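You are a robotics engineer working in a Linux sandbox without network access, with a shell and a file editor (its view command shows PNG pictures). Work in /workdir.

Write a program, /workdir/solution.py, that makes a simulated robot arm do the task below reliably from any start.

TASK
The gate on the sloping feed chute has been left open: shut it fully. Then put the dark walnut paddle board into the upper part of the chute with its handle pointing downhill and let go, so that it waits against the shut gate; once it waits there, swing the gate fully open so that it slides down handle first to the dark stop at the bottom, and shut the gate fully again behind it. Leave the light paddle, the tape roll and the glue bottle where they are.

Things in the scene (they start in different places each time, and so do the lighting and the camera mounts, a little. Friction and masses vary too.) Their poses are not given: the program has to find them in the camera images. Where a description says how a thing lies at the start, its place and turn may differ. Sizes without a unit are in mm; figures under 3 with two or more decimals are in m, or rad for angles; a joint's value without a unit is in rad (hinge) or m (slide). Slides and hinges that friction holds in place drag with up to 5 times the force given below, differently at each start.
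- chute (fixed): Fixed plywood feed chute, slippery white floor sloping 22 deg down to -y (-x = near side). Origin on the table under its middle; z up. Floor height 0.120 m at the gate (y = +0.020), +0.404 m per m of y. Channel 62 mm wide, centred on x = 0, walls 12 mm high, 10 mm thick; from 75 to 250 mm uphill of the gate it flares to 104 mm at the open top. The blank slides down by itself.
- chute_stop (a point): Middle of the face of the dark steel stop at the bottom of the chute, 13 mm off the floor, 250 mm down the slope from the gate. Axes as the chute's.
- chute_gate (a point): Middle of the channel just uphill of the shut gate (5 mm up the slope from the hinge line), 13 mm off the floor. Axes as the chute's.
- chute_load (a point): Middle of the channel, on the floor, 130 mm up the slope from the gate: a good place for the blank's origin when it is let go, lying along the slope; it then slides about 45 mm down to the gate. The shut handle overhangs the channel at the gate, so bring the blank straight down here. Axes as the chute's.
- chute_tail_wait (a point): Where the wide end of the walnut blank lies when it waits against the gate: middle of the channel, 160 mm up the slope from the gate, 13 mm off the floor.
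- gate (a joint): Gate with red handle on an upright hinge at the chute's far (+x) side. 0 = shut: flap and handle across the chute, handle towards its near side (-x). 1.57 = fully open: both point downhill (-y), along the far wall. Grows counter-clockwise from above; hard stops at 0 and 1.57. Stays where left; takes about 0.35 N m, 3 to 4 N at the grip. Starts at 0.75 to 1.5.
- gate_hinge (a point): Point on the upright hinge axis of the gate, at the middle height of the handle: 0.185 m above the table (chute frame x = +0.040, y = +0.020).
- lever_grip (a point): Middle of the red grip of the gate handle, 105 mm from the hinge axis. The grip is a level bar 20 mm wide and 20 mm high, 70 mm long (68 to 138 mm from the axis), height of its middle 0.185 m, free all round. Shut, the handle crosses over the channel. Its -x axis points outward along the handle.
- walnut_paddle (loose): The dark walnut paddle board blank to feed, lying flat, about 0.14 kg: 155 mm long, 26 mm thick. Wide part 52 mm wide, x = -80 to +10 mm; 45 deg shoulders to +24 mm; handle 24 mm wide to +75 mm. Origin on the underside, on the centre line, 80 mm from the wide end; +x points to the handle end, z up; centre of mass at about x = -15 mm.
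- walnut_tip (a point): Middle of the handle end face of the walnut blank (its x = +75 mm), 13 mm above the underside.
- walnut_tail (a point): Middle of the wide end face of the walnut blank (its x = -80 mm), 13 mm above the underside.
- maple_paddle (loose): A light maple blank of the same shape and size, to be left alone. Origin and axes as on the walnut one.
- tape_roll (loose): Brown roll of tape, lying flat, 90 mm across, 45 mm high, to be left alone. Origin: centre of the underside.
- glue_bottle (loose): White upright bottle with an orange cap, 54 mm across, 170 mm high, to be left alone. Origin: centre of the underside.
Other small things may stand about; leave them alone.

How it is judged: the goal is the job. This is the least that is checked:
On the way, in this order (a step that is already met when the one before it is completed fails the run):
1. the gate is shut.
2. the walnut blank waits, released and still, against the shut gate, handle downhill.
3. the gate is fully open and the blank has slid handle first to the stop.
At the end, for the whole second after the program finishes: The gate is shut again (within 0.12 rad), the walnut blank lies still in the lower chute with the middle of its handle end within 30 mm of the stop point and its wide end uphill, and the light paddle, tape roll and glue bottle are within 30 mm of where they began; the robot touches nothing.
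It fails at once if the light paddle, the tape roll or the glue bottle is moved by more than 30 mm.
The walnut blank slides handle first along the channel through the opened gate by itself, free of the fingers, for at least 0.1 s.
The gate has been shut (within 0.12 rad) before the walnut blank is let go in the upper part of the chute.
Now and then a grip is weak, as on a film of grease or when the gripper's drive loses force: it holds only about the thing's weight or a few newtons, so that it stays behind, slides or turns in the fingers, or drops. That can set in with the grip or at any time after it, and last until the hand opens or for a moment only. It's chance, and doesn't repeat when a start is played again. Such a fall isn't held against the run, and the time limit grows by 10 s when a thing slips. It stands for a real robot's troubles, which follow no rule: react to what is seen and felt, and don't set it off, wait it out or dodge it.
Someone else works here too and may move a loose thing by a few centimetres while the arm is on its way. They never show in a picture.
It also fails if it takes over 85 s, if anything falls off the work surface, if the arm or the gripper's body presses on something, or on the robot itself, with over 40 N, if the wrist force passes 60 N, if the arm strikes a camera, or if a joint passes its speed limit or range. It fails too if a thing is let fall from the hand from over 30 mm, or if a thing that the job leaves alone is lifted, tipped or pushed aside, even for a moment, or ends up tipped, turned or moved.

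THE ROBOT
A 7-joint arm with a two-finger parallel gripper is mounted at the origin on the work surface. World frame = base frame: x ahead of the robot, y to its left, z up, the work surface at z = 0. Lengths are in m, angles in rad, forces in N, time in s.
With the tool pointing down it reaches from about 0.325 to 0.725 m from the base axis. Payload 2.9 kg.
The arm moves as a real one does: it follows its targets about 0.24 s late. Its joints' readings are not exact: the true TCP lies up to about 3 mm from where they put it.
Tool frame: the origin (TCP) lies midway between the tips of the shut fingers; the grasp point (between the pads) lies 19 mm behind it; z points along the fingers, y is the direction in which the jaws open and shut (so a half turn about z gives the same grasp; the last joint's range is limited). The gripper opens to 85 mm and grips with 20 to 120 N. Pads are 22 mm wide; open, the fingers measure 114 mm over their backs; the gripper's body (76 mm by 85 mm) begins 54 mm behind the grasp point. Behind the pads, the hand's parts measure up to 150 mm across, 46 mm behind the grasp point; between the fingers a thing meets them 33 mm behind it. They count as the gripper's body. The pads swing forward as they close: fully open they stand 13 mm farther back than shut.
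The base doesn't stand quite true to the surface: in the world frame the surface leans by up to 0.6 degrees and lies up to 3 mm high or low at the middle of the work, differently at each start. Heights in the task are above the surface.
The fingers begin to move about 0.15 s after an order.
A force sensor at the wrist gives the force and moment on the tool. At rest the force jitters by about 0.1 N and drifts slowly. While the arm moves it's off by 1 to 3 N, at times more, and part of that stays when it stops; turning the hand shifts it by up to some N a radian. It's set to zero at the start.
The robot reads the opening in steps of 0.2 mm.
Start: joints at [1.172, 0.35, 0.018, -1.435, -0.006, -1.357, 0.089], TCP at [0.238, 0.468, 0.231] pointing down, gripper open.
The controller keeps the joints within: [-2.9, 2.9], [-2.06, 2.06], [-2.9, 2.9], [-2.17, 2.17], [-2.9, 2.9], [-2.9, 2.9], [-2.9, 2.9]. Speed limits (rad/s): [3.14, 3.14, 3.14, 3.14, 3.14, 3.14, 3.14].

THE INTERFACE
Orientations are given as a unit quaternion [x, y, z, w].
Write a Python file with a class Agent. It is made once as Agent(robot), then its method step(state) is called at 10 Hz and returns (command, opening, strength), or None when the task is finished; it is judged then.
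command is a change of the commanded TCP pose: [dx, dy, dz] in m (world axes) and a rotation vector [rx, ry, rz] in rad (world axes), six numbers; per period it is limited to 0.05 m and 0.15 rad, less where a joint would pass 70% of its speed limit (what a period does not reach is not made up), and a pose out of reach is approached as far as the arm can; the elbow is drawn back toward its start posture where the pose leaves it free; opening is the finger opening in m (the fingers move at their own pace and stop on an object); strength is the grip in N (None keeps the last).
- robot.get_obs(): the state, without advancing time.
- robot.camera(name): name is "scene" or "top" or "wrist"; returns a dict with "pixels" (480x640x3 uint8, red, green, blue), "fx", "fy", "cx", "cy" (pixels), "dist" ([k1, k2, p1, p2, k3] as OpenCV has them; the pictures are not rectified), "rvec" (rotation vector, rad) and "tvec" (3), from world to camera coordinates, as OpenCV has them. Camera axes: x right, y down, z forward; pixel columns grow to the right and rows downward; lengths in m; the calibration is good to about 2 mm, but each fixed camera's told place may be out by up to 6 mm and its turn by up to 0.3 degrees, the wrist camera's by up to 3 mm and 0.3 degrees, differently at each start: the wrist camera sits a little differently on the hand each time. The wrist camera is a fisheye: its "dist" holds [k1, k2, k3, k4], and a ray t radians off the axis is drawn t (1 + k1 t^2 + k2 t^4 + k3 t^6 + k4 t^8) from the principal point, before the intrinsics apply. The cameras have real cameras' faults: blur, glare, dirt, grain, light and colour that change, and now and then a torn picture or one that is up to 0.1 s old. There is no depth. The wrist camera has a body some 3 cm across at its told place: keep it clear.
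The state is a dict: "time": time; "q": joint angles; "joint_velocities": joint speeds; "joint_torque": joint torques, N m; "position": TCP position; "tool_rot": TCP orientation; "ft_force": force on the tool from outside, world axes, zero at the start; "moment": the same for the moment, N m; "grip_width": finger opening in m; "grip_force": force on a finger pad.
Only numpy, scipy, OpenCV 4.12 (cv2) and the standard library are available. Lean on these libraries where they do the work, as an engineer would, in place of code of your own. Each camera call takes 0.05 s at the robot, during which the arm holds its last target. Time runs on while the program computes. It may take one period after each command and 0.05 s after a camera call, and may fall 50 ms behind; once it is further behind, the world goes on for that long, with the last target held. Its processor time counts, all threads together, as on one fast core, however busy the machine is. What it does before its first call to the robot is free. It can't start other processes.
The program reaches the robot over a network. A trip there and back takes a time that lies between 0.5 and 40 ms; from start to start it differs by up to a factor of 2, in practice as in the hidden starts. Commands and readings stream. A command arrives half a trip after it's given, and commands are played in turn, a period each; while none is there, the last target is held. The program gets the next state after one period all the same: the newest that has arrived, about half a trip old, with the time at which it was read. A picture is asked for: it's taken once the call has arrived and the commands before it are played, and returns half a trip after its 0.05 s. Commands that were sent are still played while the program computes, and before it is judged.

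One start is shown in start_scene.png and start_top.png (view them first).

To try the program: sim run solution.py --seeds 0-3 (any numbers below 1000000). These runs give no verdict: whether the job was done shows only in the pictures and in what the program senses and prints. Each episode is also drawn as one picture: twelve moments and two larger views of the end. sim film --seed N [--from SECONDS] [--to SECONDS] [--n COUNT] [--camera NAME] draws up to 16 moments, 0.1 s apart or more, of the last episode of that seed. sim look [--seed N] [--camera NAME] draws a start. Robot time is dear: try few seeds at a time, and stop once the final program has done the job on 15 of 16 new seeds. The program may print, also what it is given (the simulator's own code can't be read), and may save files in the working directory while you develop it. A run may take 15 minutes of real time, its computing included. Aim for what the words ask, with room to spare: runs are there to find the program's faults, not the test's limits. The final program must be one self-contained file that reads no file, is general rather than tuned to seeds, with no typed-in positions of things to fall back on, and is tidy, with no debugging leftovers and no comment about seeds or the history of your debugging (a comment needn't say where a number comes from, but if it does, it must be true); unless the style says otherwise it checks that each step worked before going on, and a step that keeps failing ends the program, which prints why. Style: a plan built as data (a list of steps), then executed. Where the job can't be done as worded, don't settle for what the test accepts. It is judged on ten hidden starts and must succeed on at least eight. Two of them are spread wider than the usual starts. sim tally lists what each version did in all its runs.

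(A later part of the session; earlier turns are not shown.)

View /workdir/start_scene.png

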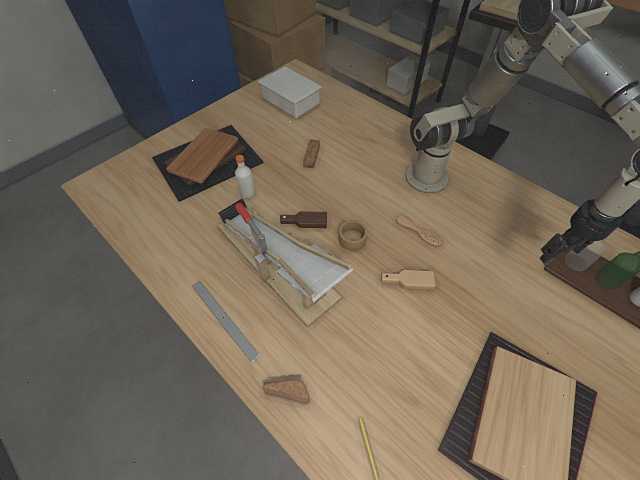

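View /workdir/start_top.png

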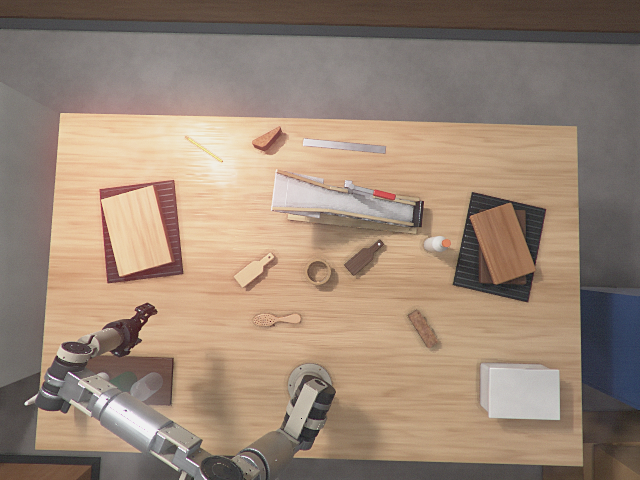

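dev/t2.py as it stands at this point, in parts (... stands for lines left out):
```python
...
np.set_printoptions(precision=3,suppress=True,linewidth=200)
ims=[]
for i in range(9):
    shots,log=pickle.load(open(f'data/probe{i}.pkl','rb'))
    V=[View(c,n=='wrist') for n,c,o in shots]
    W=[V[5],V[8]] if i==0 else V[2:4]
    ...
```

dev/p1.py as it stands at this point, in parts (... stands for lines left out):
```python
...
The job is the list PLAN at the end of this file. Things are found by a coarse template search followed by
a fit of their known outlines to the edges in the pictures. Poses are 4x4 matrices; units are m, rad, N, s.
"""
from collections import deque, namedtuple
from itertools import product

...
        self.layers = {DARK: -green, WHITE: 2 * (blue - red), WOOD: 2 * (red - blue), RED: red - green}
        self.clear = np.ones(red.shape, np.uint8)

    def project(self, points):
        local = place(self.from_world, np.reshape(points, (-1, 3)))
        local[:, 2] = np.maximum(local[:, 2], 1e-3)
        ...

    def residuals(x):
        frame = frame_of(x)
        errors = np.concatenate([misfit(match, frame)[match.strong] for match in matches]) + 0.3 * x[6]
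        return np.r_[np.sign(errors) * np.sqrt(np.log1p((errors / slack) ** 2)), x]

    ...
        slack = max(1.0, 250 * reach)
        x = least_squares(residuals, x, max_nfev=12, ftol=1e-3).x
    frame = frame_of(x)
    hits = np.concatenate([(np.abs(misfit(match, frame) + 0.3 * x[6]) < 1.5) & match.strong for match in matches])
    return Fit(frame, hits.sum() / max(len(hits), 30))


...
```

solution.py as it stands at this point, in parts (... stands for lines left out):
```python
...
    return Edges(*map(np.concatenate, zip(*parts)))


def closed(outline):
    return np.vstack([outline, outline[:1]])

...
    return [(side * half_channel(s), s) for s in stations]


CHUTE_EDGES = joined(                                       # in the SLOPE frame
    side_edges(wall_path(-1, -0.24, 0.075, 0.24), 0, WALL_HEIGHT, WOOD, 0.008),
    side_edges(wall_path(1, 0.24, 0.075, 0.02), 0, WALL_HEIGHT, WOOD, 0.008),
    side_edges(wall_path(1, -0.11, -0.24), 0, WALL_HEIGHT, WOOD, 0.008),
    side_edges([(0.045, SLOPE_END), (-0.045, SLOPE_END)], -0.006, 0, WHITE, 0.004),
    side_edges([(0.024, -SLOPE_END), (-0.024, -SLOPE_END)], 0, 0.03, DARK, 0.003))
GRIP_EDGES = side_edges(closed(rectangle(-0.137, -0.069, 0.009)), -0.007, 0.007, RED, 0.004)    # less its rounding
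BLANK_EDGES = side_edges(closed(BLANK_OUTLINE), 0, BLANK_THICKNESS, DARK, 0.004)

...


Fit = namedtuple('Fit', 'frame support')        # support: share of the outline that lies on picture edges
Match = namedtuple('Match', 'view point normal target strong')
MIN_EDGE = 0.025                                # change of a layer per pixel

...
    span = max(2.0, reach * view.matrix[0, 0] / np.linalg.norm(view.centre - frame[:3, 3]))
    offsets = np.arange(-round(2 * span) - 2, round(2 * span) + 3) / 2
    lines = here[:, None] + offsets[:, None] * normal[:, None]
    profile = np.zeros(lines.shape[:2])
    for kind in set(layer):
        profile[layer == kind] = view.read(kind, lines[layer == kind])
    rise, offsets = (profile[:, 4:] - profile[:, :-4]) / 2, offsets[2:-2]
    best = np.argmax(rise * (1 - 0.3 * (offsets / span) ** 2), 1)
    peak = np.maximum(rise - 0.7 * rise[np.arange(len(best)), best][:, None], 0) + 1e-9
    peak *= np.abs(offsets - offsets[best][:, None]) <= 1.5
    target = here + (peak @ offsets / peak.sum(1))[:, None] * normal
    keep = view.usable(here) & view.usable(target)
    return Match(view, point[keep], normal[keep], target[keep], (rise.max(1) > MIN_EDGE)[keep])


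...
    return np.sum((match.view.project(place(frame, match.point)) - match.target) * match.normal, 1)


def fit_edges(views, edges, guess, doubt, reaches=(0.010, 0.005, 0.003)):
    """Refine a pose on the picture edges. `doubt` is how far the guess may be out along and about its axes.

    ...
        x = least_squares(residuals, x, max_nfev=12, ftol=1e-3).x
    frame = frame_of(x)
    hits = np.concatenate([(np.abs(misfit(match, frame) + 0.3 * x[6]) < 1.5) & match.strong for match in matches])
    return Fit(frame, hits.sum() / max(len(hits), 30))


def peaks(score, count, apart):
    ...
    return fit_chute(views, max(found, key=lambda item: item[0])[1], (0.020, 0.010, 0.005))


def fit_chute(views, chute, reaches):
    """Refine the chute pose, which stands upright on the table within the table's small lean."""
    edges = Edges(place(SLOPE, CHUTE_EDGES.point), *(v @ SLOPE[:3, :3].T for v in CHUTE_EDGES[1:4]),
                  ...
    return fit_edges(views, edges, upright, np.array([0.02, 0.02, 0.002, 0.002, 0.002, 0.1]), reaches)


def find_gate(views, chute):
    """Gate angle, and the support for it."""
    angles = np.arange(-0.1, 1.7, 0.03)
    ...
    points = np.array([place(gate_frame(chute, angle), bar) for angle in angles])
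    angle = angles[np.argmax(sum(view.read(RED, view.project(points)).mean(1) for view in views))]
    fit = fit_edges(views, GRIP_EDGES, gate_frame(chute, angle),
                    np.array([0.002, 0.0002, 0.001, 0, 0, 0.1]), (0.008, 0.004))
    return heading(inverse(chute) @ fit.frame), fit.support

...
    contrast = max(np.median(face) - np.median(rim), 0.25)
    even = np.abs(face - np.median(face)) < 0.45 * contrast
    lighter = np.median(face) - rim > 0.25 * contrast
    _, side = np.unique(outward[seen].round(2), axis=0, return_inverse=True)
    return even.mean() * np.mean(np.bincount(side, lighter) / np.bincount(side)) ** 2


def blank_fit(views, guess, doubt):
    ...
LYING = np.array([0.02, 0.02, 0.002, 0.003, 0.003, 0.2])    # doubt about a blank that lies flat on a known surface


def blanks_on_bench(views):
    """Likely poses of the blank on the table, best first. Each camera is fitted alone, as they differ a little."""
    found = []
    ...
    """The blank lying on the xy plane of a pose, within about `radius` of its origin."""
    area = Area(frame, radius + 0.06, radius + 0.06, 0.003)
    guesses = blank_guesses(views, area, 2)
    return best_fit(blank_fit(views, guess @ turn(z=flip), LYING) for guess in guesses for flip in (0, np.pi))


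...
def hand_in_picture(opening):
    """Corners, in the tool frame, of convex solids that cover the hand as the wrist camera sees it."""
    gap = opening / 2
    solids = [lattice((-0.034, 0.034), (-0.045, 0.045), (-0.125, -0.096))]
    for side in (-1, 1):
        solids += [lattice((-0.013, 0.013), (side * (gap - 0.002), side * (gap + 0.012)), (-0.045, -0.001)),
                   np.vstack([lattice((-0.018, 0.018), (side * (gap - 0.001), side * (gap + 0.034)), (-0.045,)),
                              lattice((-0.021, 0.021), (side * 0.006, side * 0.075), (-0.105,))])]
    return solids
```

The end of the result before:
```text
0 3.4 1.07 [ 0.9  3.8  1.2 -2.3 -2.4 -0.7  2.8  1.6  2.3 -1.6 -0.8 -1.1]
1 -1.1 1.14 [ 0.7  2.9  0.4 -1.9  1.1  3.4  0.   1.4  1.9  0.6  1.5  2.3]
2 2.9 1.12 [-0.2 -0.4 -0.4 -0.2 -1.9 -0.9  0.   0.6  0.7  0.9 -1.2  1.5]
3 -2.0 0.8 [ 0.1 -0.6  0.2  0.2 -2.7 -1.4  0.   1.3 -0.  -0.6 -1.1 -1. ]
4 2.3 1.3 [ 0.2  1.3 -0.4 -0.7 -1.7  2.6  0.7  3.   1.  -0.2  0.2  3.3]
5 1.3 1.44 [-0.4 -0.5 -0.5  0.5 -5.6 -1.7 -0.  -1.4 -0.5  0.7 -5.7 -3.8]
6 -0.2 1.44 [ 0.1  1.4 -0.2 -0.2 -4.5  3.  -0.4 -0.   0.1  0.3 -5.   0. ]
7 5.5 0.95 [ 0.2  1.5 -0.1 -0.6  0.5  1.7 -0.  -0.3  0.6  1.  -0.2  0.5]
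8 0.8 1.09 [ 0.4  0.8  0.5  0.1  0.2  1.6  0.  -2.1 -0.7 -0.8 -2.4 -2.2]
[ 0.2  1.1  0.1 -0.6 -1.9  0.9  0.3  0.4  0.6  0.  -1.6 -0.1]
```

```bash
cd /workdir; python3 - <<'E'
s=open('dev/p1.py').read()
def rep(a,b):
    global s
    assert s.count(a)==1,a
    s=s.replace(a,b)
rep('''def closed(outline)''','''def carried(frame, edges):
    return Edges(place(frame, edges.point), *(column @ frame[:3, :3].T for column in edges[1:4]), edges.layer)


def closed(outline)''')
rep("CHUTE_EDGES = joined(                                       # in the SLOPE frame","CHUTE_EDGES = carried(SLOPE, joined(")
rep("0, 0.03, DARK, 0.003))","0, 0.03, DARK, 0.003)))")
rep('''GRIP_EDGES = side_edges(closed(rectangle(-0.137, -0.069, 0.009)), -0.007, 0.007, RED, 0.004)    # less its rounding''',
'''GRIP_OUTLINE = closed(rectangle(-0.137, -0.070, 0.009))     # a little inside the grip, whose corners are round
GRIP_EDGES = side_edges(GRIP_OUTLINE, -0.007, 0.007, RED, 0.004)
GRIP_ENDS = joined(*(side_edges(GRIP_OUTLINE[k:k + 2], -0.007, 0.007, RED, 0.002) for k in (1, 3)))''')
rep("Match = namedtuple('Match', 'view point normal target strong')","Match = namedtuple('Match', 'view point side normal target strong')")
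rep('''    profile = np.zeros(lines.shape[:2])
    for kind in set(layer):
        profile[layer == kind] = view.read(kind, lines[layer == kind])
    rise, offsets = (profile[:, 4:] - profile[:, :-4]) / 2, offsets[2:-2]
''','''    offsets = offsets[2:-2]
    rise, needed = np.zeros((len(here), len(offsets))), np.zeros(len(here))
    for kind in set(layer):
        rows = layer == kind
        profile = view.read(kind, lines[rows])
        rise[rows] = (profile[:, 4:] - profile[:, :-4]) / 2
        needed[rows] = max(MIN_EDGE, 0.22 * np.percentile(rise[rows].max(1), 75))
''')
rep("return Match(view, point[keep], normal[keep], target[keep], (rise.max(1) > MIN_EDGE)[keep])",
    "return Match(view, point[keep], normal_a[keep], normal[keep], target[keep], (rise.max(1) > needed)[keep])")
rep('''    return Fit(frame, hits.sum() / max(len(hits), 30))
''','''    return Fit(frame, share_by_side(hits, np.concatenate([match.side for match in matches])))
''')
rep('''def fit_edges(''','''def share_by_side(good, normals):
    """Share of good samples, in which short sides count nearly as much as long ones; 0 if little is in view."""
    if len(good) < 20:
        return 0.0
    _, side, counts = np.unique(normals.round(2) + 0.0, axis=0, return_inverse=True, return_counts=True)
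    return np.average(good, weights=1 / (counts[side] + 3))


def fit_edges(''')
a=s.index("def fit_chute"); b=s.index("def find_gate")
s=s[:a]+'''def fit_chute(views, chute, reaches, gate=None):
    """Refine the pose of the chute, which stands upright within the table's small lean."""
    edges = CHUTE_EDGES if gate is None else joined(CHUTE_EDGES, carried(HINGE @ turn(z=gate), GRIP_ENDS))
    upright = pose((*chute[:2, 3], 0), (0, 0, heading(chute)))
    return fit_edges(views, edges, upright, np.array([0.02, 0.02, 0.002, 0.004, 0.002, 0.1]), reaches)


'''+s[b:]
rep("np.array([0.002, 0.0002, 0.001, 0, 0, 0.1])","np.array([0.002, 0.002, 0.001, 0, 0, 0.1])")
rep('''    _, side = np.unique(outward[seen].round(2), axis=0, return_inverse=True)
    return even.mean() * np.mean(np.bincount(side, lighter) / np.bincount(side)) ** 2
''','''    return even.mean() * share_by_side(lighter, outward[seen]) ** 2
''')
open('dev/p1.py','w').write(s)
s=open('dev/p2.py').read()
rep("lattice((-0.034, 0.034), (-0.045, 0.045), (-0.125, -0.096))","lattice((-0.024, 0.024), (-0.045, 0.045), (-0.125, -0.096))")
rep("lattice((-0.013, 0.013), (side * (gap - 0.002), side * (gap + 0.012)), (-0.045, -0.001))","lattice((-0.011, 0.011), (side * (gap - 0.002), side * (gap + 0.012)), (-0.045, -0.003))")
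rep("lattice((-0.018, 0.018), (side * (gap - 0.001)","lattice((-0.014, 0.014), (side * (gap - 0.001)")
rep('''    return best_fit(blank_fit(views, guess @ turn(z=flip), LYING) for guess in guesses for flip in (0, np.pi))''',
'''    return best_fit(blank_around(views, guess @ turn(z=flip)) for guess in guesses for flip in (0, np.pi))''')
rep('''def blanks_on_bench''','''def blank_around(views, guess, doubt=LYING):
    """Shadows draw a guess along the blank, so the fit starts from three places."""
    return best_fit(blank_fit(views, guess @ shift(x), doubt) for x in (0, -0.013, 0.013))


def blanks_on_bench''')
open('dev/p2.py','w').write(s)
E
cat dev/p1.py dev/p2.py > solution.py
cat > dev/t5.py <<'E'
import sys,time; sys.path.insert(0,'dev')
from t3 import *
shots,log,chute=load(9)
V=[view(s) for s in shots]
for vs in ([V[2]],[V[2],V[3]]):
    c=fit_chute(vs,chute,(0.015,0.006,0.003),1.065); print(difference(chute,c.frame),c.support,[np.round(find_gate([V[k]],c.frame),3) for k in (2,3,4,9,12)])
ims=[]
for i in (5,6):
    t=time.time(); f=blank_near([V[i]],shift(0.45,-0.145),0.09); print(f.frame[:3,3],f.support,time.time()-t)
    print([ (x.frame[:3,3],x.support) for x in [blank_fit([V[i]],f.frame@shift(d),LYING) for d in (-.03,-0.02,-.01,.01,0.02,.03)]])
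    im=cv2.resize(img(shots[i]),None,fx=2,fy=2);draw(im,V[i],BLANK_EDGES,f.frame,2,(0,255,0)); ims.append(im[140:860,150:1130])
h=inverse(tool(log[[round(l[0]['time'],1) for l in log].index(20.3)][0]))@f.frame
for i in (7,8):
    s=shots[i]; v=V[i]; T=tool(s[2]); im=cv2.resize(img(s),None,fx=2,fy=2)
    f=fit_edges([v],BLANK_EDGES,T@h,np.array([0.01, 0.002, 0.005, 0.005, 0.2, 0.01]),(0.006,0.004,0.002)); print(f.support,walnut_likeness(v,f.frame),difference(h,inverse(T)@f.frame)); draw(im,v,BLANK_EDGES,f.frame,2,(0,255,0))
    ims.append(im[140:860,150:1130])
sheet(ims,2)
for i in range(9):
    shots,log=pickle.load(open(f'data/probe{i}.pkl','rb'))
    V=[view((n,c,o,'')) for n,c,o in shots]; W=[V[5],V[8]] if i==0 else V[2:4]
    c=find_chute(V[:2]); a=find_gate(V[:2],c.frame); f=fit_chute(W,c.frame,(0.015,0.006,0.003),a[0])
    print(i,round(c.support,2),np.array(a),f.frame[:3,3],round(f.support,2),np.array([find_gate([w],f.frame) for w in W]).ravel(),np.array([b.support for b in blanks_on_bench(V[:2])[:3]]))
E
python3 dev/t5.py
```

View /tmp/a.png

```text
[-0.0009 -0.0012  0.0003  0.0114 -0.0024 -0.0025] 0.9071256781699198 [array([1.065, 1.   ]), array([1.076, 1.   ]), array([0.012, 0.879]), array([0.007, 0.93 ]), array([1.581, 1.   ])]
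[-0.001  -0.0015  0.0008  0.0141 -0.0025 -0.0014] 0.8743930524316658 [array([1.063, 1.   ]), array([1.075, 1.   ]), array([0.009, 0.829]), array([0.004, 0.93 ]), array([1.58, 1.  ])]
[ 0.4517 -0.1437  0.0003] 0.5995394754201759 0.3073585033416748
[(array([ 0.4408, -0.1274,  0.0003]), np.float64(0.08370929345820355)), (array([ 0.4408, -0.1274,  0.0004]), np.float64(0.07722257010911464)), (array([ 0.4517, -0.1437,  0.0004]), np.float64(0.5995394754201759)), (array([ 0.4517, -0.1437,  0.0004]), np.float64(0.5995394754201759)), (array([ 0.4616, -0.159 ,  0.    ]), np.float64(0.3855080088889256)), (array([ 0.4617, -0.1591,  0.    ]), np.float64(0.3782736205575084))]
[ 0.4513 -0.1439  0.0011] 0.4563233166333214 0.26957154273986816
[(array([ 0.4395, -0.1262,  0.0009]), np.float64(0.10437472840758852)), (array([ 0.4429, -0.1313,  0.0008]), np.float64(0.1462634308694127)), (array([ 0.4513, -0.1439,  0.0014]), np.float64(0.4563233166333214)), (array([ 0.4594, -0.1562,  0.0006]), np.float64(0.3899814305480188)), (array([ 0.4615, -0.1594,  0.0001]), np.float64(0.3608013853930897)), (array([ 0.4644, -0.1637,  0.0004]), np.float64(0.29132769599954755))]
0.836243694218083 0.6341463414634146 [-0.0006  0.0005  0.0006  0.0004 -0.0465 -0.0028]
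0.8987194412107101 0.7987342495004701 [-0.0011  0.0002  0.003   0.0006 -0.0637 -0.0019]
0 0.91 [1.0551 0.8731] [ 0.6397 -0.0633  0.0034] 0.89 [1.0651 1.     1.0666 1.    ] [0.9258 0.3111 0.2844]
1 0.98 [1.1642 0.8896] [ 0.6283 -0.0111 -0.0015] 0.92 [1.1495 1.     1.1544 1.    ] [0.623  0.4202 0.2422]
2 1.0 [1.1251 0.9724] [0.6629 0.0961 0.0029] 0.94 [1.121  1.     1.1244 1.    ] [0.8676 0.2812 0.2758]
3 0.98 [0.8106 0.9448] [ 0.6177 -0.0383 -0.0015] 0.94 [0.8034 1.     0.7962 1.    ] [0.7153 0.3591 0.3025]
4 0.86 [1.3019 0.8813] [ 0.5732 -0.0553  0.0015] 0.88 [1.3071 0.8995 1.3111 0.9322] [0.7091 0.3009 0.2694]
5 0.98 [1.442  0.8731] [ 0.622  -0.0461  0.0021] 0.98 [1.4394 0.9497 1.4399 1.    ] [0.9099 0.3592 0.3373]
6 0.87 [1.4377 0.8813] [ 0.5907 -0.1213  0.0001] 0.84 [1.4362 0.8492 1.4384 0.9356] [0.7969 0.2858 0.2121]
7 0.89 [0.9627 0.7716] [ 0.6475 -0.035   0.0051] 0.96 [0.9514 1.     0.9627 1.    ] [0.8484 0.3094 0.3086]
8 1.0 [1.0667 0.8896] [ 0.6648 -0.0243  0.0008] 0.84 [1.0744 0.9648 1.0794 0.9648] [0.8637 0.2964 0.2383]
```

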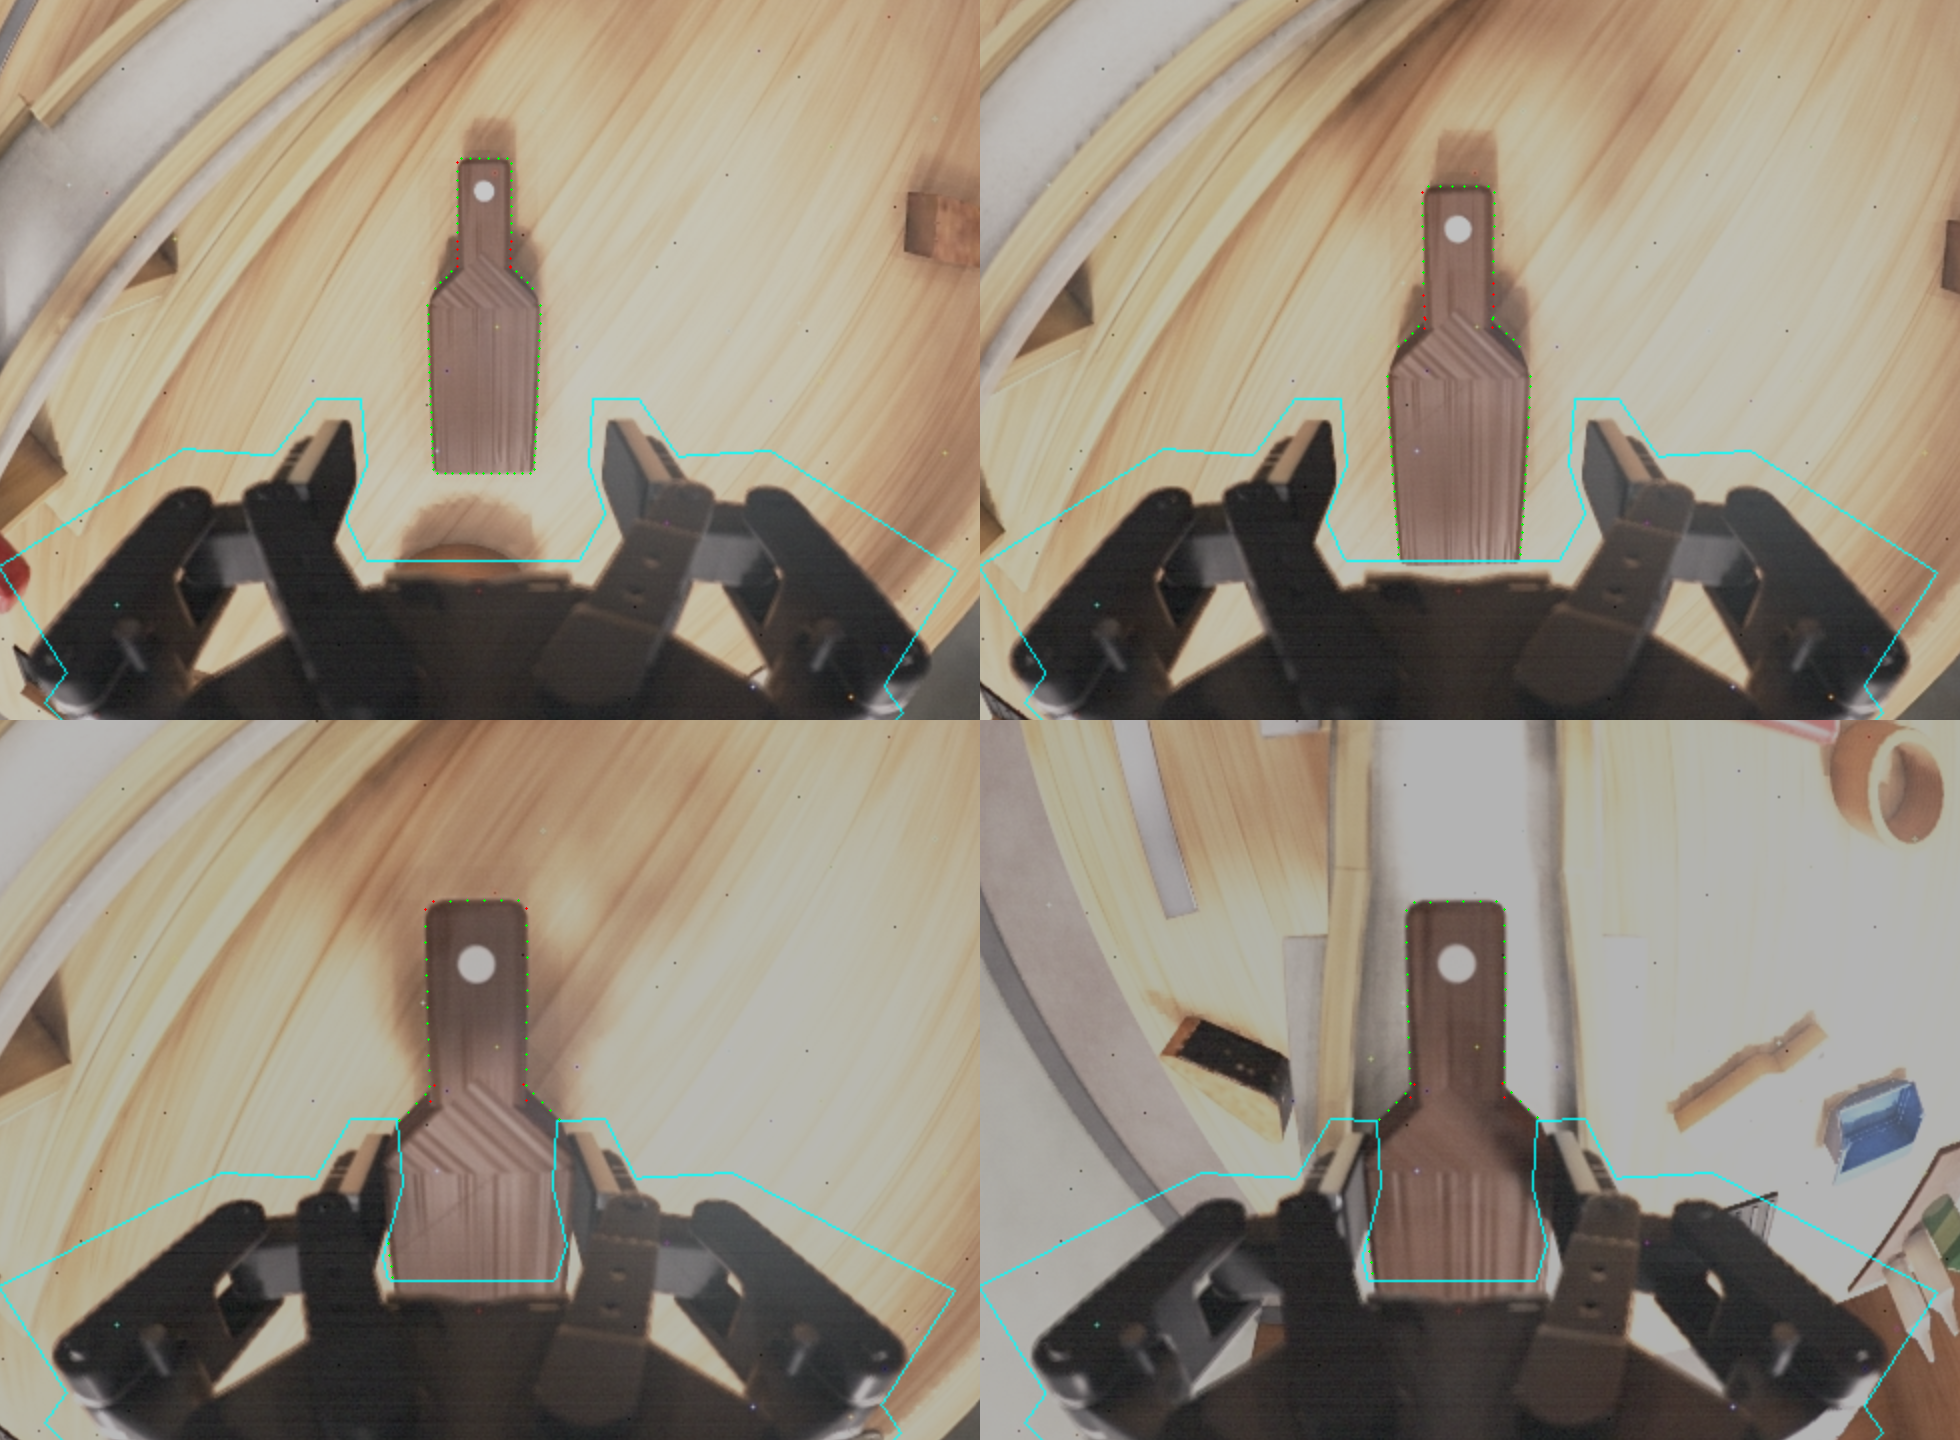

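```bash
cd /workdir; python3 - <<'E'
s=open('dev/p1.py').read()
def rep(a,b):
    global s
    assert s.count(a)==1,a
    s=s.replace(a,b)
rep("'view point side normal target strong'","'view point side normal target strength'")
rep("(rise.max(1) > needed)[keep])","(rise.max(1) / needed)[keep])")
rep("misfit(match, frame)[match.strong]","misfit(match, frame)[match.strength > 1]")
rep('''    hits = np.concatenate([(np.abs(misfit(match, frame) + 0.3 * x[6]) < 1.5) & match.strong for match in matches])
''','''    hits = np.concatenate([(np.abs(misfit(match, frame) + 0.3 * x[6]) < 1.5) * np.clip(match.strength - 0.5, 0, 1)
                           for match in matches])
''')
rep("return np.average(good, weights=1 / (counts[side] + 3))","return float(np.average(good, weights=1 / (counts[side] + 3)))")
open('dev/p1.py','w').write(s)

s=open('dev/p2.py').read()
a=s.index("def blank_fit"); b=s.index("def find_bottle")
s=s[:a]+'''def best_fit(fits):
    return max(fits, key=lambda fit: fit.support)


# Doubts about the pose of the blank: flat on a known surface, propped on something, and between the fingers.
LYING = np.array([0.02, 0.02, 0.002, 0.003, 0.003, 0.2])
PROPPED = np.array([0.02, 0.02, 0.01, 0.15, 0.1, 0.2])
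HELD = np.array([0.01, 0.002, 0.004, 0.005, 0.08, 0.01])


def fit_blank(views, guess, doubt=LYING):
    """Shadows draw a guess along the blank, so the fit starts from three places."""
    return best_fit(fit_edges(views, BLANK_EDGES, guess @ shift(x), doubt) for x in (0, -0.013, 0.013))


def blank_near(view, frame, radius):
    """The blank lying on the xy plane of a pose, within about `radius` of its origin."""
    guesses = blank_guesses([view], Area(frame, radius + 0.06, radius + 0.06, 0.003), 2)
    return best_fit(fit_blank([view], guess @ turn(z=flip)) for guess in guesses for flip in (0, np.pi))


def rated(views, frame):
    """A pose, rated by how much it looks like the walnut blank to the two cameras that see it best."""
    fits = [fit_edges([view], BLANK_EDGES, frame, LYING / 4, (0.008, 0.003)) for view in views]
    ratings = [fit.support * walnut_likeness(view, fit.frame) for view, fit in zip(views, fits)]
    return Fit(frame, np.mean(sorted(ratings)[-2:]))


def blank_on_bench(views):
    """The blank lying flat on the table."""
    return best_fit(rated(views, fit_blank(views, guess).frame) for guess in blank_guesses(views, BENCH, 6))


def blank_anywhere(views, chute, around):
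    """The blank after a fall near the place `around`: on the table or the chute, flat or propped up."""
    areas = Area(shift(*around[:2]), 0.24, 0.30, 0.004), Area(chute @ SLOPE @ shift(z=0.006), 0.12, 0.30, 0.004)
    guesses = [guess @ turn(z=flip) for area in areas for some in (views, views[:1])
               for guess in blank_guesses(some, area, 2) for flip in (0, np.pi)]
    fits = [fit_edges(views, BLANK_EDGES, guess, PROPPED, (0.02, 0.01, 0.005, 0.003)) for guess in guesses]
    fits = [fit_blank(views, fit.frame, PROPPED) for fit in sorted(fits, key=lambda fit: -fit.support)[:4]]
    return best_fit(rated(views, fit.frame) for fit in fits)


'''+s[b:]
rep('''    gap = opening / 2
    boxes = np.array([((-0.012, gap, -0.050), (0.012, gap + 0.015, 0)),''','''    gap, tip = opening / 2, -0.013 * (opening / 0.085) ** 2
    boxes = np.array([((-0.012, gap, -0.050), (0.012, gap + 0.015, tip)),''')
rep('''    sides = [(side * (half_channel(s) + 0.010), s, WALL_HEIGHT) for s in stations for side in (-1, 1)]''',
'''    sides = [(side * (half_channel(s) + out), s, WALL_HEIGHT) for s, side, out in product(stations, (-1, 1), (0, 0.01))]''')
a=s.index("class Arm")
s=s[:a]+'''class Arm:
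    """Motion primitives. Each is a generator that yields one command per period."""

    def __init__(self, robot):
        self.robot = robot
        self.state = self.tool = self.force = self.width = None
        self.target = None                      # where the arm will come to rest, as its own readings go
        self.idle = 0                           # periods since the target last changed
        self.opening, self.strength = 0.085, 60.0

    def sense(self, state):
        self.state = state
        self.tool = pose(state['position'], Rotation.from_quat(state['tool_rot']).as_rotvec())
        self.force = np.array(state['ft_force'])
        self.width = state['grip_width']
        if self.target is None:
            self.target = self.tool

    def look(self, name):
        view = View(self.robot.camera(name), fisheye=name == 'wrist')
        if name == 'wrist':
            for solid in hand_in_picture(self.width):
                view.hide(place(self.tool, solid))
        return view

    def aim(self, target):
        delta, self.target = difference(self.target, target), target
        self.idle = self.idle + 1 if np.abs(delta).max() < 1e-6 else 0
        yield delta, self.opening, self.strength

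    def wait(self, seconds):
        for _ in range(round(seconds / PERIOD)):
            yield from self.aim(self.target)

    def catch_up(self, seconds=0.5):
        """Wait until the target has stood for so long."""
        yield from self.wait(seconds - self.idle * PERIOD)

    def settle(self):
        """Come to rest and take out what is left of the arm's error."""
        goal = self.target
        yield from self.catch_up(0.6)
        error = difference(self.tool, goal)
        if np.linalg.norm(error[:3]) > 0.002 or np.linalg.norm(error[3:]) > 0.015:
            self.target = self.tool
            yield from self.glide(goal, 0.2)
            yield from self.catch_up()

    def spin_to(self, goal):
        """Turn about the upright that keeps the last joint within its range."""
        sweep = np.arctan2(goal[1, 3], goal[0, 3]) - np.arctan2(self.target[1, 3], self.target[0, 3])
        return sweep - wrist_turn(goal) + wrist_turn(self.target)

    def line(self, goal, seconds):
        spin = np.r_[0, 0, 0, 0, 0, self.spin_to(goal)]
        rest = difference(moved(self.target, spin), goal)
        return [moved(moved(self.target, share * spin), share * rest) for share in eased(seconds)]

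    def glide(self, goal, seconds):
        for target in self.line(goal, seconds):
            yield from self.aim(target)

    def move(self, goal, speed=0.28, limit=20.0, watch=None):
        """Straight move that backs off if the force changes by more than `limit`; `watch` is called all along."""
        delta = difference(self.target, goal)
        distance, angle = np.linalg.norm(delta[:3]), max(np.linalg.norm(delta[3:]), abs(self.spin_to(goal)))
        if distance < 0.001 and angle < 0.01:
            return
        rest, passed = self.force, deque([self.target], 7)
        for target in self.line(goal, max(distance / speed, angle / 0.85, 2 * np.sqrt(distance), 0.2)):
            yield from self.aim(target)
            passed.append(target)
            if np.linalg.norm(self.force - rest) > limit:
                yield from self.glide(passed[0], 0.2)
                raise Trouble('the hand met something unexpected')
            if watch:
                watch()

    def touch_down(self, depth, speed):
        """Sink by at most `depth`, until something bears on the hand."""
        yield from self.catch_up(0.3)
        recent = deque([self.force[2]], 8)
        for _ in range(round(depth / speed / PERIOD)):
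            yield from self.aim(shift(z=-speed * PERIOD) @ self.target)
            if self.force[2] - recent[0] > 2.5:
                yield from self.aim(shift(z=0.3 * speed) @ self.target)
                return
            recent.append(self.force[2])

    def travel(self, goal, watch=None):
        """Up, across above everything, and down."""
        def high(frame):
            return frame if frame[2, 3] > SAFE_HEIGHT - 0.03 else shift(z=SAFE_HEIGHT - frame[2, 3]) @ frame

        yield from self.move(high(self.target), limit=40, watch=watch)
        yield from self.move(high(goal), watch=watch)
        if high(goal) is not goal:
            yield from self.wait(0.2)
            yield from self.move(goal, speed=0.2, watch=watch)

    def grip(self, opening, strength):
        """Work the fingers and wait until they stand."""
        self.opening, self.strength = opening, strength
        yield from self.wait(0.3)
        for _ in range(15):
            width = self.width
            yield from self.wait(PERIOD)
            if abs(self.width - width) < 0.0003:
                break


def eased(seconds):
    shares = np.linspace(0, 1, int(np.ceil(seconds / PERIOD)) + 1)[1:]
    return shares ** 2 * (3 - 2 * shares)


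# ---------------------------------------------------------------- the job

FORK_OPENING = 0.036            # the fingers straddle the grip loosely, so that the hinge guides the handle
FORK_PLAY = (FORK_OPENING - 0.020) / 2
FORK_RADIUS, FORK_DEPTH, FORK_HOVER = 0.115, 0.018, 0.070
GATE_TOLERANCE = 0.05

PICK_OPENING, GRIP_STRENGTH = 0.072, 70.0
GRASP_HEIGHT = 0.008            # of the TCP above the blank's underside: the pads end level with the walls' tops
LOOK_HEIGHTS = (0.115, 0.050, 0.0)
LOAD = SLOPE @ shift(y=0.130) @ turn(z=-np.pi / 2)
AT_GATE, AT_STOP = 0.005, -SLOPE_END
SEEN = 0.55                     # least support for an outline to count as seen


class Job:
    """What is known of the scene, and the actions and checks that the plan is made of."""

    def __init__(self, arm):
        self.arm = arm
        self.chute = self.gate = self.bystanders = None
        self.first_views = self.camera_errors = None
        self.blank = self.in_hand = self.picked_at = None
        self.waiting = False

    def say(self, text):
        print(f"{self.arm.state['time']:5.1f} s  {text}")

    # The chute and its gate

    def survey(self):
        arm = self.arm
        if self.chute is None:
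            yield from arm.wait(PERIOD)
            self.first_views = fixed = [arm.look('top'), arm.look('scene')]
            rough = find_chute(fixed)
            if rough.support < SEEN:
                raise Trouble('the fixed cameras do not see the chute')
            self.chute = rough.frame
            self.gate, _ = find_gate(fixed, self.chute)
            bottle = find_bottle(fixed, self.fork(self.gate)[:3, 3])
            self.bystanders = np.vstack([circle(bottle, BOTTLE_RADIUS, BOTTLE_HEIGHT),
                                         circle(find_tape(fixed), TAPE_RADIUS, TAPE_HEIGHT)])
        arm.opening = FORK_OPENING
        yield from arm.travel(self.chute @ shift(-0.085, 0.01, 0.30) @ DOWN)
        yield from arm.settle()

    def check_chute(self):
        """Fix the chute's pose with the wrist camera, and line the fixed cameras up with it."""
        view = self.arm.look('wrist')
        fit = fit_chute([view], self.chute, (0.015, 0.006, 0.003), self.gate)
        if fit.support < SEEN:
            yield from self.arm.move(self.arm.target @ shift(0.02) @ turn(z=0.3))
            raise Trouble('the wrist camera does not see the chute')
        self.chute = fit.frame
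        self.camera_errors = [shift(*(fit_chute([fixed], self.chute, (0.012, 0.005), self.gate).frame
                                      - self.chute)[:3, 3]) for fixed in self.first_views]
        yield from self.see_gate()

    def see_gate(self):
        for _ in range(3):
            yield from self.arm.catch_up()
            angle, support = find_gate([self.arm.look('wrist')], self.chute)
            if support > SEEN:
                self.gate = angle
                return
            yield from self.arm.wait(0.2)
        raise Trouble('the gate handle is not seen')

    def fork(self, angle, aside=0.0, above=-FORK_DEPTH):
        """Tool pose at the grip, with the camera on the hinge side."""
        return gate_frame(self.chute, angle) @ shift(-FORK_RADIUS, -aside, above) @ DOWN

    def swing(self, goal):
        """Straddle the grip, push it round to one of its stops and lift off."""
        arm = self.arm
        yield from arm.travel(self.fork(self.gate, above=FORK_HOVER))
        arm.opening, arm.strength = FORK_OPENING, 100.0
        yield from self.see_gate()
        yield from arm.move(self.fork(self.gate, above=0.02))
        yield from arm.move(self.fork(self.gate), speed=0.05, limit=10)
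        yield from arm.catch_up(0.2)
        yield from self.push_to_stop(goal)
        yield from arm.glide(self.fork(self.gate), 0.2)
        yield from arm.wait(0.3)
        yield from arm.move(self.fork(self.gate, above=FORK_HOVER), limit=40)

    def push_to_stop(self, goal):
        """Sweep nearly to the stop, then creep on until the push exceeds the hinge's drag.

        The arm gives under the load, so the target leads the hand along the tangent of the handle's circle.
        """
        arm, way = self.arm, 1 if goal == GATE_OPEN else -1
        rest, play = arm.force, FORK_PLAY / FORK_RADIUS
        lead = self.gate - way * play
        sweep = max(way * (goal - lead) - 0.06, 0)
        strides = deque(np.diff(np.r_[0, sweep * eased(0.6 + sweep / 0.85)]))
        drags = []
        for _ in range(len(strides) + 70):
            x, y, _ = place(inverse(self.chute @ HINGE), arm.tool[:3, 3])
            self.gate = np.clip(np.arctan2(-y, -x) - way * play, GATE_SHUT, GATE_OPEN)
            left = abs(goal - self.gate)
            push = -way * (arm.force - rest) @ arm.tool[:3, 1]
            if left > 0.12 and push > 1.5:
                drags.append(push)
            drag = np.median(drags[-10:]) if drags else 18.0
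            if push > drag + (5 if left < 0.12 else 15) or np.linalg.norm(arm.force - rest) > 42:
                return
            stride = strides.popleft() if strides else np.clip(0.12 * left, 0.009, 0.03)
            lead += way * stride
            angle = self.gate + way * min(way * (lead - self.gate), 0.03 + 3.3 * stride, left)
            yield from arm.aim(self.fork(angle, way * FORK_PLAY + FORK_RADIUS * (lead - angle)))

    def gate_at(self, goal):
        return abs(self.gate - goal) < GATE_TOLERANCE

    def check_gate(self, goal):
        yield from self.see_gate()
        if not self.gate_at(goal):
            raise Trouble(f'the gate stands at {self.gate:.2f} rad, not at {goal:.2f}')
        self.say(f'  the gate stands at {self.gate:.2f} rad')

    # The blank

    def find_blank(self):
        """The first time, from the opening pictures; after a mishap, from a fresh look with all cameras."""
        arm = self.arm
        if self.first_views:
            views, self.first_views = self.first_views, None
            fit = blank_on_bench(self.lined_up(views))
        else:
            yield from self.empty_hand()
            around = arm.tool[:3, 3] if self.blank is None else self.blank[:3, 3]
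            yield from arm.travel(shift(0.36, np.clip(around[1], -0.25, 0.25), 0.32) @ DOWN)
            yield from arm.catch_up(0.7)
            views = [arm.look('wrist')] + self.lined_up([arm.look('top'), arm.look('scene')])
            fit = blank_anywhere(views, self.chute, around)
            if fit.support < SEEN:
                fit = best_fit([fit, blank_on_bench(views)])
        self.say(f'  DBG found {fit.support:.2f} {fit.frame[:3,3]} {fit.frame[:3,2]}')
        if fit.support < 0.4:
            raise Trouble('the walnut blank is not seen')
        self.blank = fit.frame
        self.waiting = self.lies_in_channel(fit.frame, AT_GATE)

    def lined_up(self, fixed_views):
        for view, error in zip(fixed_views, self.camera_errors):
            view.correct(error)
        return fixed_views

    def empty_hand(self):
        """Open the fingers; anything still between them is first set down where it was picked up."""
        arm = self.arm
        if arm.opening == 0:
            yield from arm.grip(0.0, GRIP_STRENGTH)
            if arm.width > 0.01 and arm.tool[2, 3] > self.picked_at[2, 3] + 0.01:
                above = shift(z=min(0.09, arm.tool[2, 3] - self.picked_at[2, 3])) @ self.picked_at
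                near = np.linalg.norm((arm.tool - self.picked_at)[:2, 3]) < 0.01
                yield from arm.move(above) if near else arm.travel(above)
                yield from arm.touch_down(above[2, 3] - self.picked_at[2, 3], 0.025)
                self.blank = arm.tool @ self.in_hand
            yield from arm.grip(PICK_OPENING, 20.0)

    def choose_grasp(self):
        """Tool pose in the blank's frame: near its balance point, with as much room for the hand as can be had."""
        tops = np.vstack([self.bystanders, chute_outline(self.chute)])
        obstacles = columns(tops[np.linalg.norm(tops[:, :2] - self.blank[:2, 3], axis=1) < 0.18])
        options = []
        for flip, offset, lean in product((0, np.pi), (0, -0.012, 0.010, -0.025), (0, -0.2, 0.2, -0.35, 0.35)):
            grasp = (shift(BLANK_BALANCE + offset, 0, GRASP_HEIGHT + 0.012) @ turn(y=lean) @ shift(z=-0.012)
                     @ turn(z=flip) @ DOWN)
            tool = self.blank @ grasp
            if abs(wrist_turn(tool)) < 2.6:
                cost = 0.3 * abs(offset) + 0.02 * abs(lean) + 0.001 * abs(wrist_turn(tool))
                options.append((min(clearance(tool, PICK_OPENING, obstacles), 0.02) - cost, grasp))
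        return max(options, key=lambda option: option[0])[1]

    def see_blank(self, search):
        """Update the blank's pose from the wrist camera; returns how far it was out, or None if it is not seen."""
        view = self.arm.look('wrist')
        fit = fit_blank([view], self.blank)
        if search and fit.support < 0.75:
            fit = best_fit([fit, blank_near(view, self.blank, 0.09)])
        change = difference(self.blank, fit.frame)
        self.say(f'  DBG see {fit.support:.2f} {change}')
        if fit.support < SEEN:
            return None
        if search:
            self.blank = fit.frame
        return np.linalg.norm(change[:2]) + 0.05 * abs(change[5])

    def approach(self):
        """Come down around the blank in stages, looking at each one, since it may be moved meanwhile."""
        arm = self.arm
        arm.opening, arm.strength = PICK_OPENING, GRIP_STRENGTH
        stage, grasp = 0, self.choose_grasp()
        for _ in range(9):
            around = stage == len(LOOK_HEIGHTS) - 1
            goal = self.blank @ shift(z=LOOK_HEIGHTS[stage]) @ grasp
            if around:
                yield from arm.move(goal, speed=0.05, limit=8)
            elif arm.target[2, 3] > SAFE_HEIGHT - 0.03 or abs(arm.spin_to(goal)) > 1.5:
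                yield from arm.travel(goal)
            else:
                yield from arm.move(goal, speed=0.15)
            yield from arm.settle() if stage == 1 else arm.catch_up()
            error = self.see_blank(search=not around)
            if error is None and stage == 0:
                raise Trouble('the blank is not where it was seen')
            if error is None or (around and error > 0.008):
                yield from arm.move(shift(z=LOOK_HEIGHTS[1]) @ arm.target, speed=0.15)
                stage = 0
            elif around:
                self.in_hand, self.picked_at = inverse(grasp), goal
                return
            else:
                if error > 0.008:
                    grasp = self.choose_grasp()
                stage += stage == 0 or error < 0.005
        raise Trouble('the blank does not lie still')

    def pick(self):
        arm = self.arm
        yield from self.approach()
        yield from arm.grip(0.0, GRIP_STRENGTH)
        self.feel_blank()
        if arm.state['grip_force'] < 0.3 * GRIP_STRENGTH:
            raise Trouble('the grip is weak')
        yield from arm.move(shift(z=0.04) @ arm.target, limit=40, watch=self.feel_blank)

    def feel_blank(self):
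        if abs(self.arm.width - BLANK_WIDTH) > 0.006:
            raise Trouble(f'the blank is not between the pads (opening {1000 * self.arm.width:.0f} mm)')
        self.blank = self.arm.tool @ self.in_hand

    def check_held(self):
        """See how the blank lies in the hand, and allow for it if it has slid or turned a little."""
        arm = self.arm
        for _ in range(2):
            yield from arm.catch_up(0.4)
            view = arm.look('wrist')
            self.feel_blank()
            fit = fit_edges([view], BLANK_EDGES, self.blank, HELD, (0.006, 0.004, 0.002))
            if fit.support < 0.7:
                fit = best_fit([fit] + [
                    fit_edges([view], BLANK_EDGES, arm.tool @ shift(z=-0.012) @ turn(y=pitch) @ shift(slide, 0, 0.012)
                              @ self.in_hand, HELD) for pitch, slide in product((0, -0.25, 0.25), (0, -0.015, 0.015))])
            in_hand = inverse(arm.tool) @ fit.frame
            change = difference(self.in_hand, in_hand)
            self.say(f'  DBG held {fit.support:.2f} {change}')
            if fit.support > SEEN and abs(change[4]) < 0.35:
                if np.linalg.norm(change[:3]) > 0.006 or abs(change[4]) > 0.12:
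                    self.in_hand = in_hand
                return
            yield from arm.wait(0.2)
        raise Trouble('the blank has slipped in the hand')

    def over_load(self, height):
        return shift(z=height) @ self.chute @ LOAD @ inverse(self.in_hand)

    def carry(self):
        yield from self.arm.travel(self.over_load(0.03), self.feel_blank)
        yield from self.arm.settle()

    def lay(self):
        """Straight down until the blank rests on the floor, then let it slide out from between the fingers."""
        arm = self.arm
        yield from arm.move(self.over_load(0.007), speed=0.05, limit=8, watch=self.feel_blank)
        yield from arm.touch_down(0.016, 0.01)
        self.say(f'  DBG touch {(arm.tool-self.over_load(0))[:3,3]}')
        yield from arm.grip(BLANK_WIDTH + 0.010, 20.0)
        yield from arm.move(arm.target @ shift(z=-0.04), limit=40)

    def lies_in_channel(self, blank, station):
        """Whether a blank lies on the floor, handle downhill, with its tip `station` up the slope from the gate."""
        on_slope = inverse(self.chute @ SLOPE) @ blank
        tip = place(on_slope, (BLANK_TIP, 0, 0))
        return abs(tip[0]) < 0.025 and abs(tip[1] - station) < 0.015 and on_slope[1, 0] < -0.97 and on_slope[2, 2] > 0.99

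    def check_blank(self, station, where):
        expected = self.chute @ SLOPE @ shift(y=station + BLANK_TIP) @ turn(z=-np.pi / 2)
        for _ in range(3):
            view = self.arm.look('wrist')
            fit = best_fit(fit_edges([view], BLANK_EDGES, expected @ shift(y=aside) @ turn(z=skew), LYING)
                           for aside, skew in ((0, 0), (0, 0.12), (0, -0.12), (0.01, 0), (-0.01, 0)))
            likeness = walnut_likeness(view, fit.frame)
            self.say(f'  DBG {where} {fit.support:.2f} {likeness:.2f} {place(inverse(self.chute @ SLOPE) @ fit.frame, (BLANK_TIP, 0, 0))}')
            if fit.support > SEEN and likeness > 0.2 and self.lies_in_channel(fit.frame, station):
                self.blank = fit.frame
                return
            yield from self.arm.wait(0.5)
        raise Trouble(f'the blank is not seen {where}')

    def return_to_gate(self):
        yield from self.arm.travel(self.fork(self.gate, above=FORK_HOVER))
        self.arm.opening = FORK_OPENING
        yield from self.see_gate()


# A step is an action and the check of it. If either fails, the plan goes on from the step named `again`
# (by default the same one). A step is left out if its `unless` holds.
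Step = namedtuple('Step', 'name action check again unless', defaults=(None, None, None))
TRIES = 4

PLAN = [
    Step('find the chute', Job.survey, Job.check_chute),
    Step('shut the gate', lambda job: job.swing(GATE_SHUT), lambda job: job.check_gate(GATE_SHUT)),
    Step('find the blank', Job.find_blank),
    Step('pick it up', Job.pick, Job.check_held, 'find the blank', lambda job: job.waiting),
    Step('carry it over the chute', Job.carry, Job.check_held, 'find the blank', lambda job: job.waiting),
    Step('lay it in', Job.lay, None, 'find the blank', lambda job: job.waiting),
    Step('return to the gate', Job.return_to_gate),
    Step('shut the gate if it was knocked', lambda job: job.swing(GATE_SHUT), lambda job: job.check_gate(GATE_SHUT),
         unless=lambda job: job.gate_at(GATE_SHUT)),
    Step('see the blank wait', None, lambda job: job.check_blank(AT_GATE, 'at the gate'), 'find the blank'),
    Step('open the gate', lambda job: job.swing(GATE_OPEN), lambda job: job.check_gate(GATE_OPEN)),
    Step('see the blank arrive', None, lambda job: job.check_blank(AT_STOP, 'at the stop')),
    Step('shut the gate behind it', lambda job: job.swing(GATE_SHUT), lambda job: job.check_gate(GATE_SHUT)),
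]


class Agent:
    def __init__(self, robot):
        self.arm = Arm(robot)
        self.job = Job(self.arm)
        self.commands = self.execute(PLAN)

    def step(self, state):
        self.arm.sense(state)
        return next(self.commands, None)

    def execute(self, plan):
        job, names = self.job, [step.name for step in plan]
        index, failures = 0, Counter()
        while index < len(plan):
            step = plan[index]
            index += 1
            if step.unless and step.unless(job):
                continue
            job.say(step.name)
            try:
                for part in filter(None, (step.action, step.check)):
                    yield from part(job)
            except Trouble as trouble:
                failures[step.name] += 1
                if failures[step.name] == TRIES:
                    job.say(f'giving up: "{step.name}" failed {TRIES} times; {trouble}')
                    return
                job.say(f'  {trouble}')
                index = names.index(step.again or step.name)
        job.say('done')
'''
rep('''    return np.vstack([np.c_[np.tile(top[:2], (len(zs), 1)), zs]
                      for top in tops for zs in [np.arange(top[2], 0, -0.02)]])''','''    points = np.vstack([tops - (0, 0, drop) for drop in np.arange(0, 0.24, 0.02)])
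    return points[points[:, 2] > 0]''')
open('dev/p2.py','w').write(s)
s=open('dev/p1.py').read()
rep("from collections import deque","from collections import Counter, deque")
rep('''    def project(self''','''    def correct(self, error):
        """Allow for a camera that sees everything displaced by the pose `error`."""
        self.from_world = self.from_world @ error
        self.centre = place(inverse(error), self.centre)

    def project(self''')
open('dev/p1.py','w').write(s)
E
sed -i 's/m.strong/m.strength>1/' dev/t3.py; dev/go.sh 1-3
```

```text
seed 1: ran (51.13 s, 1.31 s of it while the program computed)
  peaks (forces smoothed over 0.04 s; joint_speed as a share of its limit): {'wrist_N': 45.57, 'joint_speed': 0.4}
  printed:
      0.0 s  find the chute
      4.5 s  shut the gate
     12.6 s    the gate stands at 0.01 rad
     12.6 s  find the blank
     12.6 s    DBG found 0.79 [ 0.519  -0.1997 -0.0021] [ 0.0005 -0.0006  1.    ]
     12.6 s  pick it up
     17.0 s    DBG see 0.98 [ 0.0033 -0.0006 -0.0005  0.0003 -0.0002 -0.0023]
     18.3 s    DBG see 0.86 [-0.0004 -0.      0.0002  0.0007  0.      0.0009]
     19.8 s    DBG see 0.72 [-0.0002  0.002   0.0012  0.0016 -0.0004 -0.0009]
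     21.2 s    DBG held 0.83 [-0.0007 -0.0025  0.0007  0.0006 -0.0629  0.0004]
     21.2 s  carry it over the chute
     25.8 s    DBG held 0.87 [-0.0019 -0.0032 -0.0032 -0.     -0.1249  0.0119]
     25.8 s  lay it in
     27.8 s    DBG touch [0.0018 0.0013 0.0039]
     28.6 s  return to the gate
     31.5 s  see the blank wait
     31.5 s    DBG at the gate 0.78 0.58 [-0.      0.0141 -0.003 ]
     31.5 s  open the gate
     33.0 s    the hand met something unexpected
     33.0 s  open the gate
     33.4 s    the hand met something unexpected
     33.4 s  open the gate
     42.0 s    the gate stands at 1.58 rad
     42.0 s  see the blank arrive
     42.0 s    DBG at the stop 0.88 0.86 [-0.0071 -0.257  -0.0017]
     42.0 s  shut the gate behind it
     49.8 s    the gate stands at 0.00 rad
     49.8 s  done
    saved run11
seed 2: ran (47.95 s, 1.58 s of it while the program computed)
  peaks (forces smoothed over 0.04 s; joint_speed as a share of its limit): {'wrist_N': 20.26, 'joint_speed': 0.43}; upsets: ['walnut_paddle was moved 19 mm at 15.7 s']
  printed:
      0.0 s  find the chute
      4.1 s  shut the gate
     12.5 s    the gate stands at 0.01 rad
     12.5 s  find the blank
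     12.5 s    DBG found 0.92 [ 0.4379 -0.2975 -0.0038] [-0.0004 -0.0004  1.    ]
     12.5 s  pick it up
     16.4 s    DBG see 0.87 [ 0.0192 -0.01   -0.0017  0.0002 -0.0011 -0.006 ]
     17.9 s    DBG see 0.93 [-0.0005  0.0001  0.0007  0.0003 -0.0005 -0.0006]
     19.4 s    DBG see 0.96 [-0.0007 -0.0002 -0.0006  0.0003 -0.0004  0.0002]
     20.8 s    DBG held 1.00 [-0.0001 -0.      0.0015 -0.      0.0064  0.0003]
     20.8 s  carry it over the chute
     25.1 s    DBG held 0.97 [-0.0006 -0.0002  0.0018  0.0002  0.0021  0.0018]
     25.1 s  lay it in
     27.3 s    DBG touch [ 0.0015 -0.0027 -0.003 ]
     28.1 s  return to the gate
     31.0 s  see the blank wait
     31.0 s    DBG at the gate 0.60 0.49 [-0.001   0.0126 -0.0011]
     31.0 s  open the gate
     38.3 s    the gate stands at 1.58 rad
     38.3 s  see the blank arrive
     38.3 s    DBG at the stop 0.81 0.71 [-0.0022 -0.2536 -0.0019]
     38.3 s  shut the gate behind it
     46.6 s    the gate stands at 0.01 rad
     46.6 s  done
    saved run10
seed 3: ran (67.68 s, 6.23 s of it while the program computed)
  peaks (forces smoothed over 0.04 s; joint_speed as a share of its limit): {'wrist_N': 20.5, 'joint_speed': 0.56}; upsets: ['walnut_paddle was moved 25 mm at 6.8 s']
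  printed:
      0.0 s  find the chute
      3.6 s  shut the gate
     12.0 s    the gate stands at 0.01 rad
     12.0 s  find the blank
     12.0 s    DBG found 0.82 [ 0.5082 -0.2269 -0.0013] [-0.0002 -0.0008  1.    ]
     12.0 s  pick it up
     15.7 s    DBG see 0.75 [-0.0116  0.0197 -0.0027  0.0013  0.0001 -0.0061]
     17.2 s    DBG see 0.91 [-0.0003 -0.0003  0.0003  0.0001 -0.0001 -0.0012]
     18.8 s    DBG see 0.96 [-0.0002 -0.0006 -0.0004 -0.0003  0.0001  0.0015]
     20.1 s    DBG held 1.00 [ 0.0002 -0.0005  0.0012 -0.0001 -0.0013  0.0007]
     20.1 s  carry it over the chute
     24.0 s    DBG held 0.78 [ 0.0001 -0.0006  0.0012 -0.0001 -0.0109  0.0016]
     24.0 s  lay it in
     26.4 s    DBG touch [-0.    -0.001 -0.006]
     27.3 s  return to the gate
     30.2 s  see the blank wait
     30.2 s    DBG at the gate 0.47 0.37 [ 0.0004  0.0092 -0.0021]
     30.9 s    DBG at the gate 0.49 0.39 [ 0.0007  0.0096 -0.0034]
     31.4 s    DBG at the gate 0.49 0.38 [ 0.0006  0.0093 -0.0022]
     32.0 s    the blank is not seen at the gate
     32.0 s  find the blank
     33.7 s    DBG found 0.68 [0.6235 0.1568 0.1526] [ 0.246  -0.4522  0.8573]
     33.7 s  pick it up
     38.1 s    DBG see 0.74 [ 0.0014 -0.0024  0.0029  0.0126 -0.0228  0.0437]
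     40.1 s    DBG see 0.69 [ 0.0002 -0.0004  0.0017  0.0006  0.0003 -0.0001]
     42.0 s    DBG see 0.69 [ 0.0002 -0.0007  0.001   0.0036 -0.0058  0.0115]
     42.9 s    the blank is not between the pads (opening 35 mm)
     42.9 s  find the blank
     47.7 s    DBG found 0.54 [0.6234 0.1548 0.1598] [ 0.0984 -0.3656  0.9255]
     47.7 s  return to the gate
     51.9 s  see the blank wait
     51.9 s    DBG at the gate 0.63 0.36 [ 0.0026  0.011  -0.0052]
     51.9 s  open the gate
     58.9 s    the gate stands at 1.57 rad
     58.9 s  see the blank arrive
     58.9 s    DBG at the stop 0.85 0.59 [-0.0048 -0.2543 -0.0024]
     58.9 s  shut the gate behind it
     66.3 s    the gate stands at 0.01 rad
     66.3 s  done
    saved run12
seed 1 drawn, picture: /workdir/pics/film_13_1.png
seed 2 drawn, picture: /workdir/pics/film_13_2.png
seed 3 drawn, picture: /workdir/pics/film_13_3.png
3 run
```

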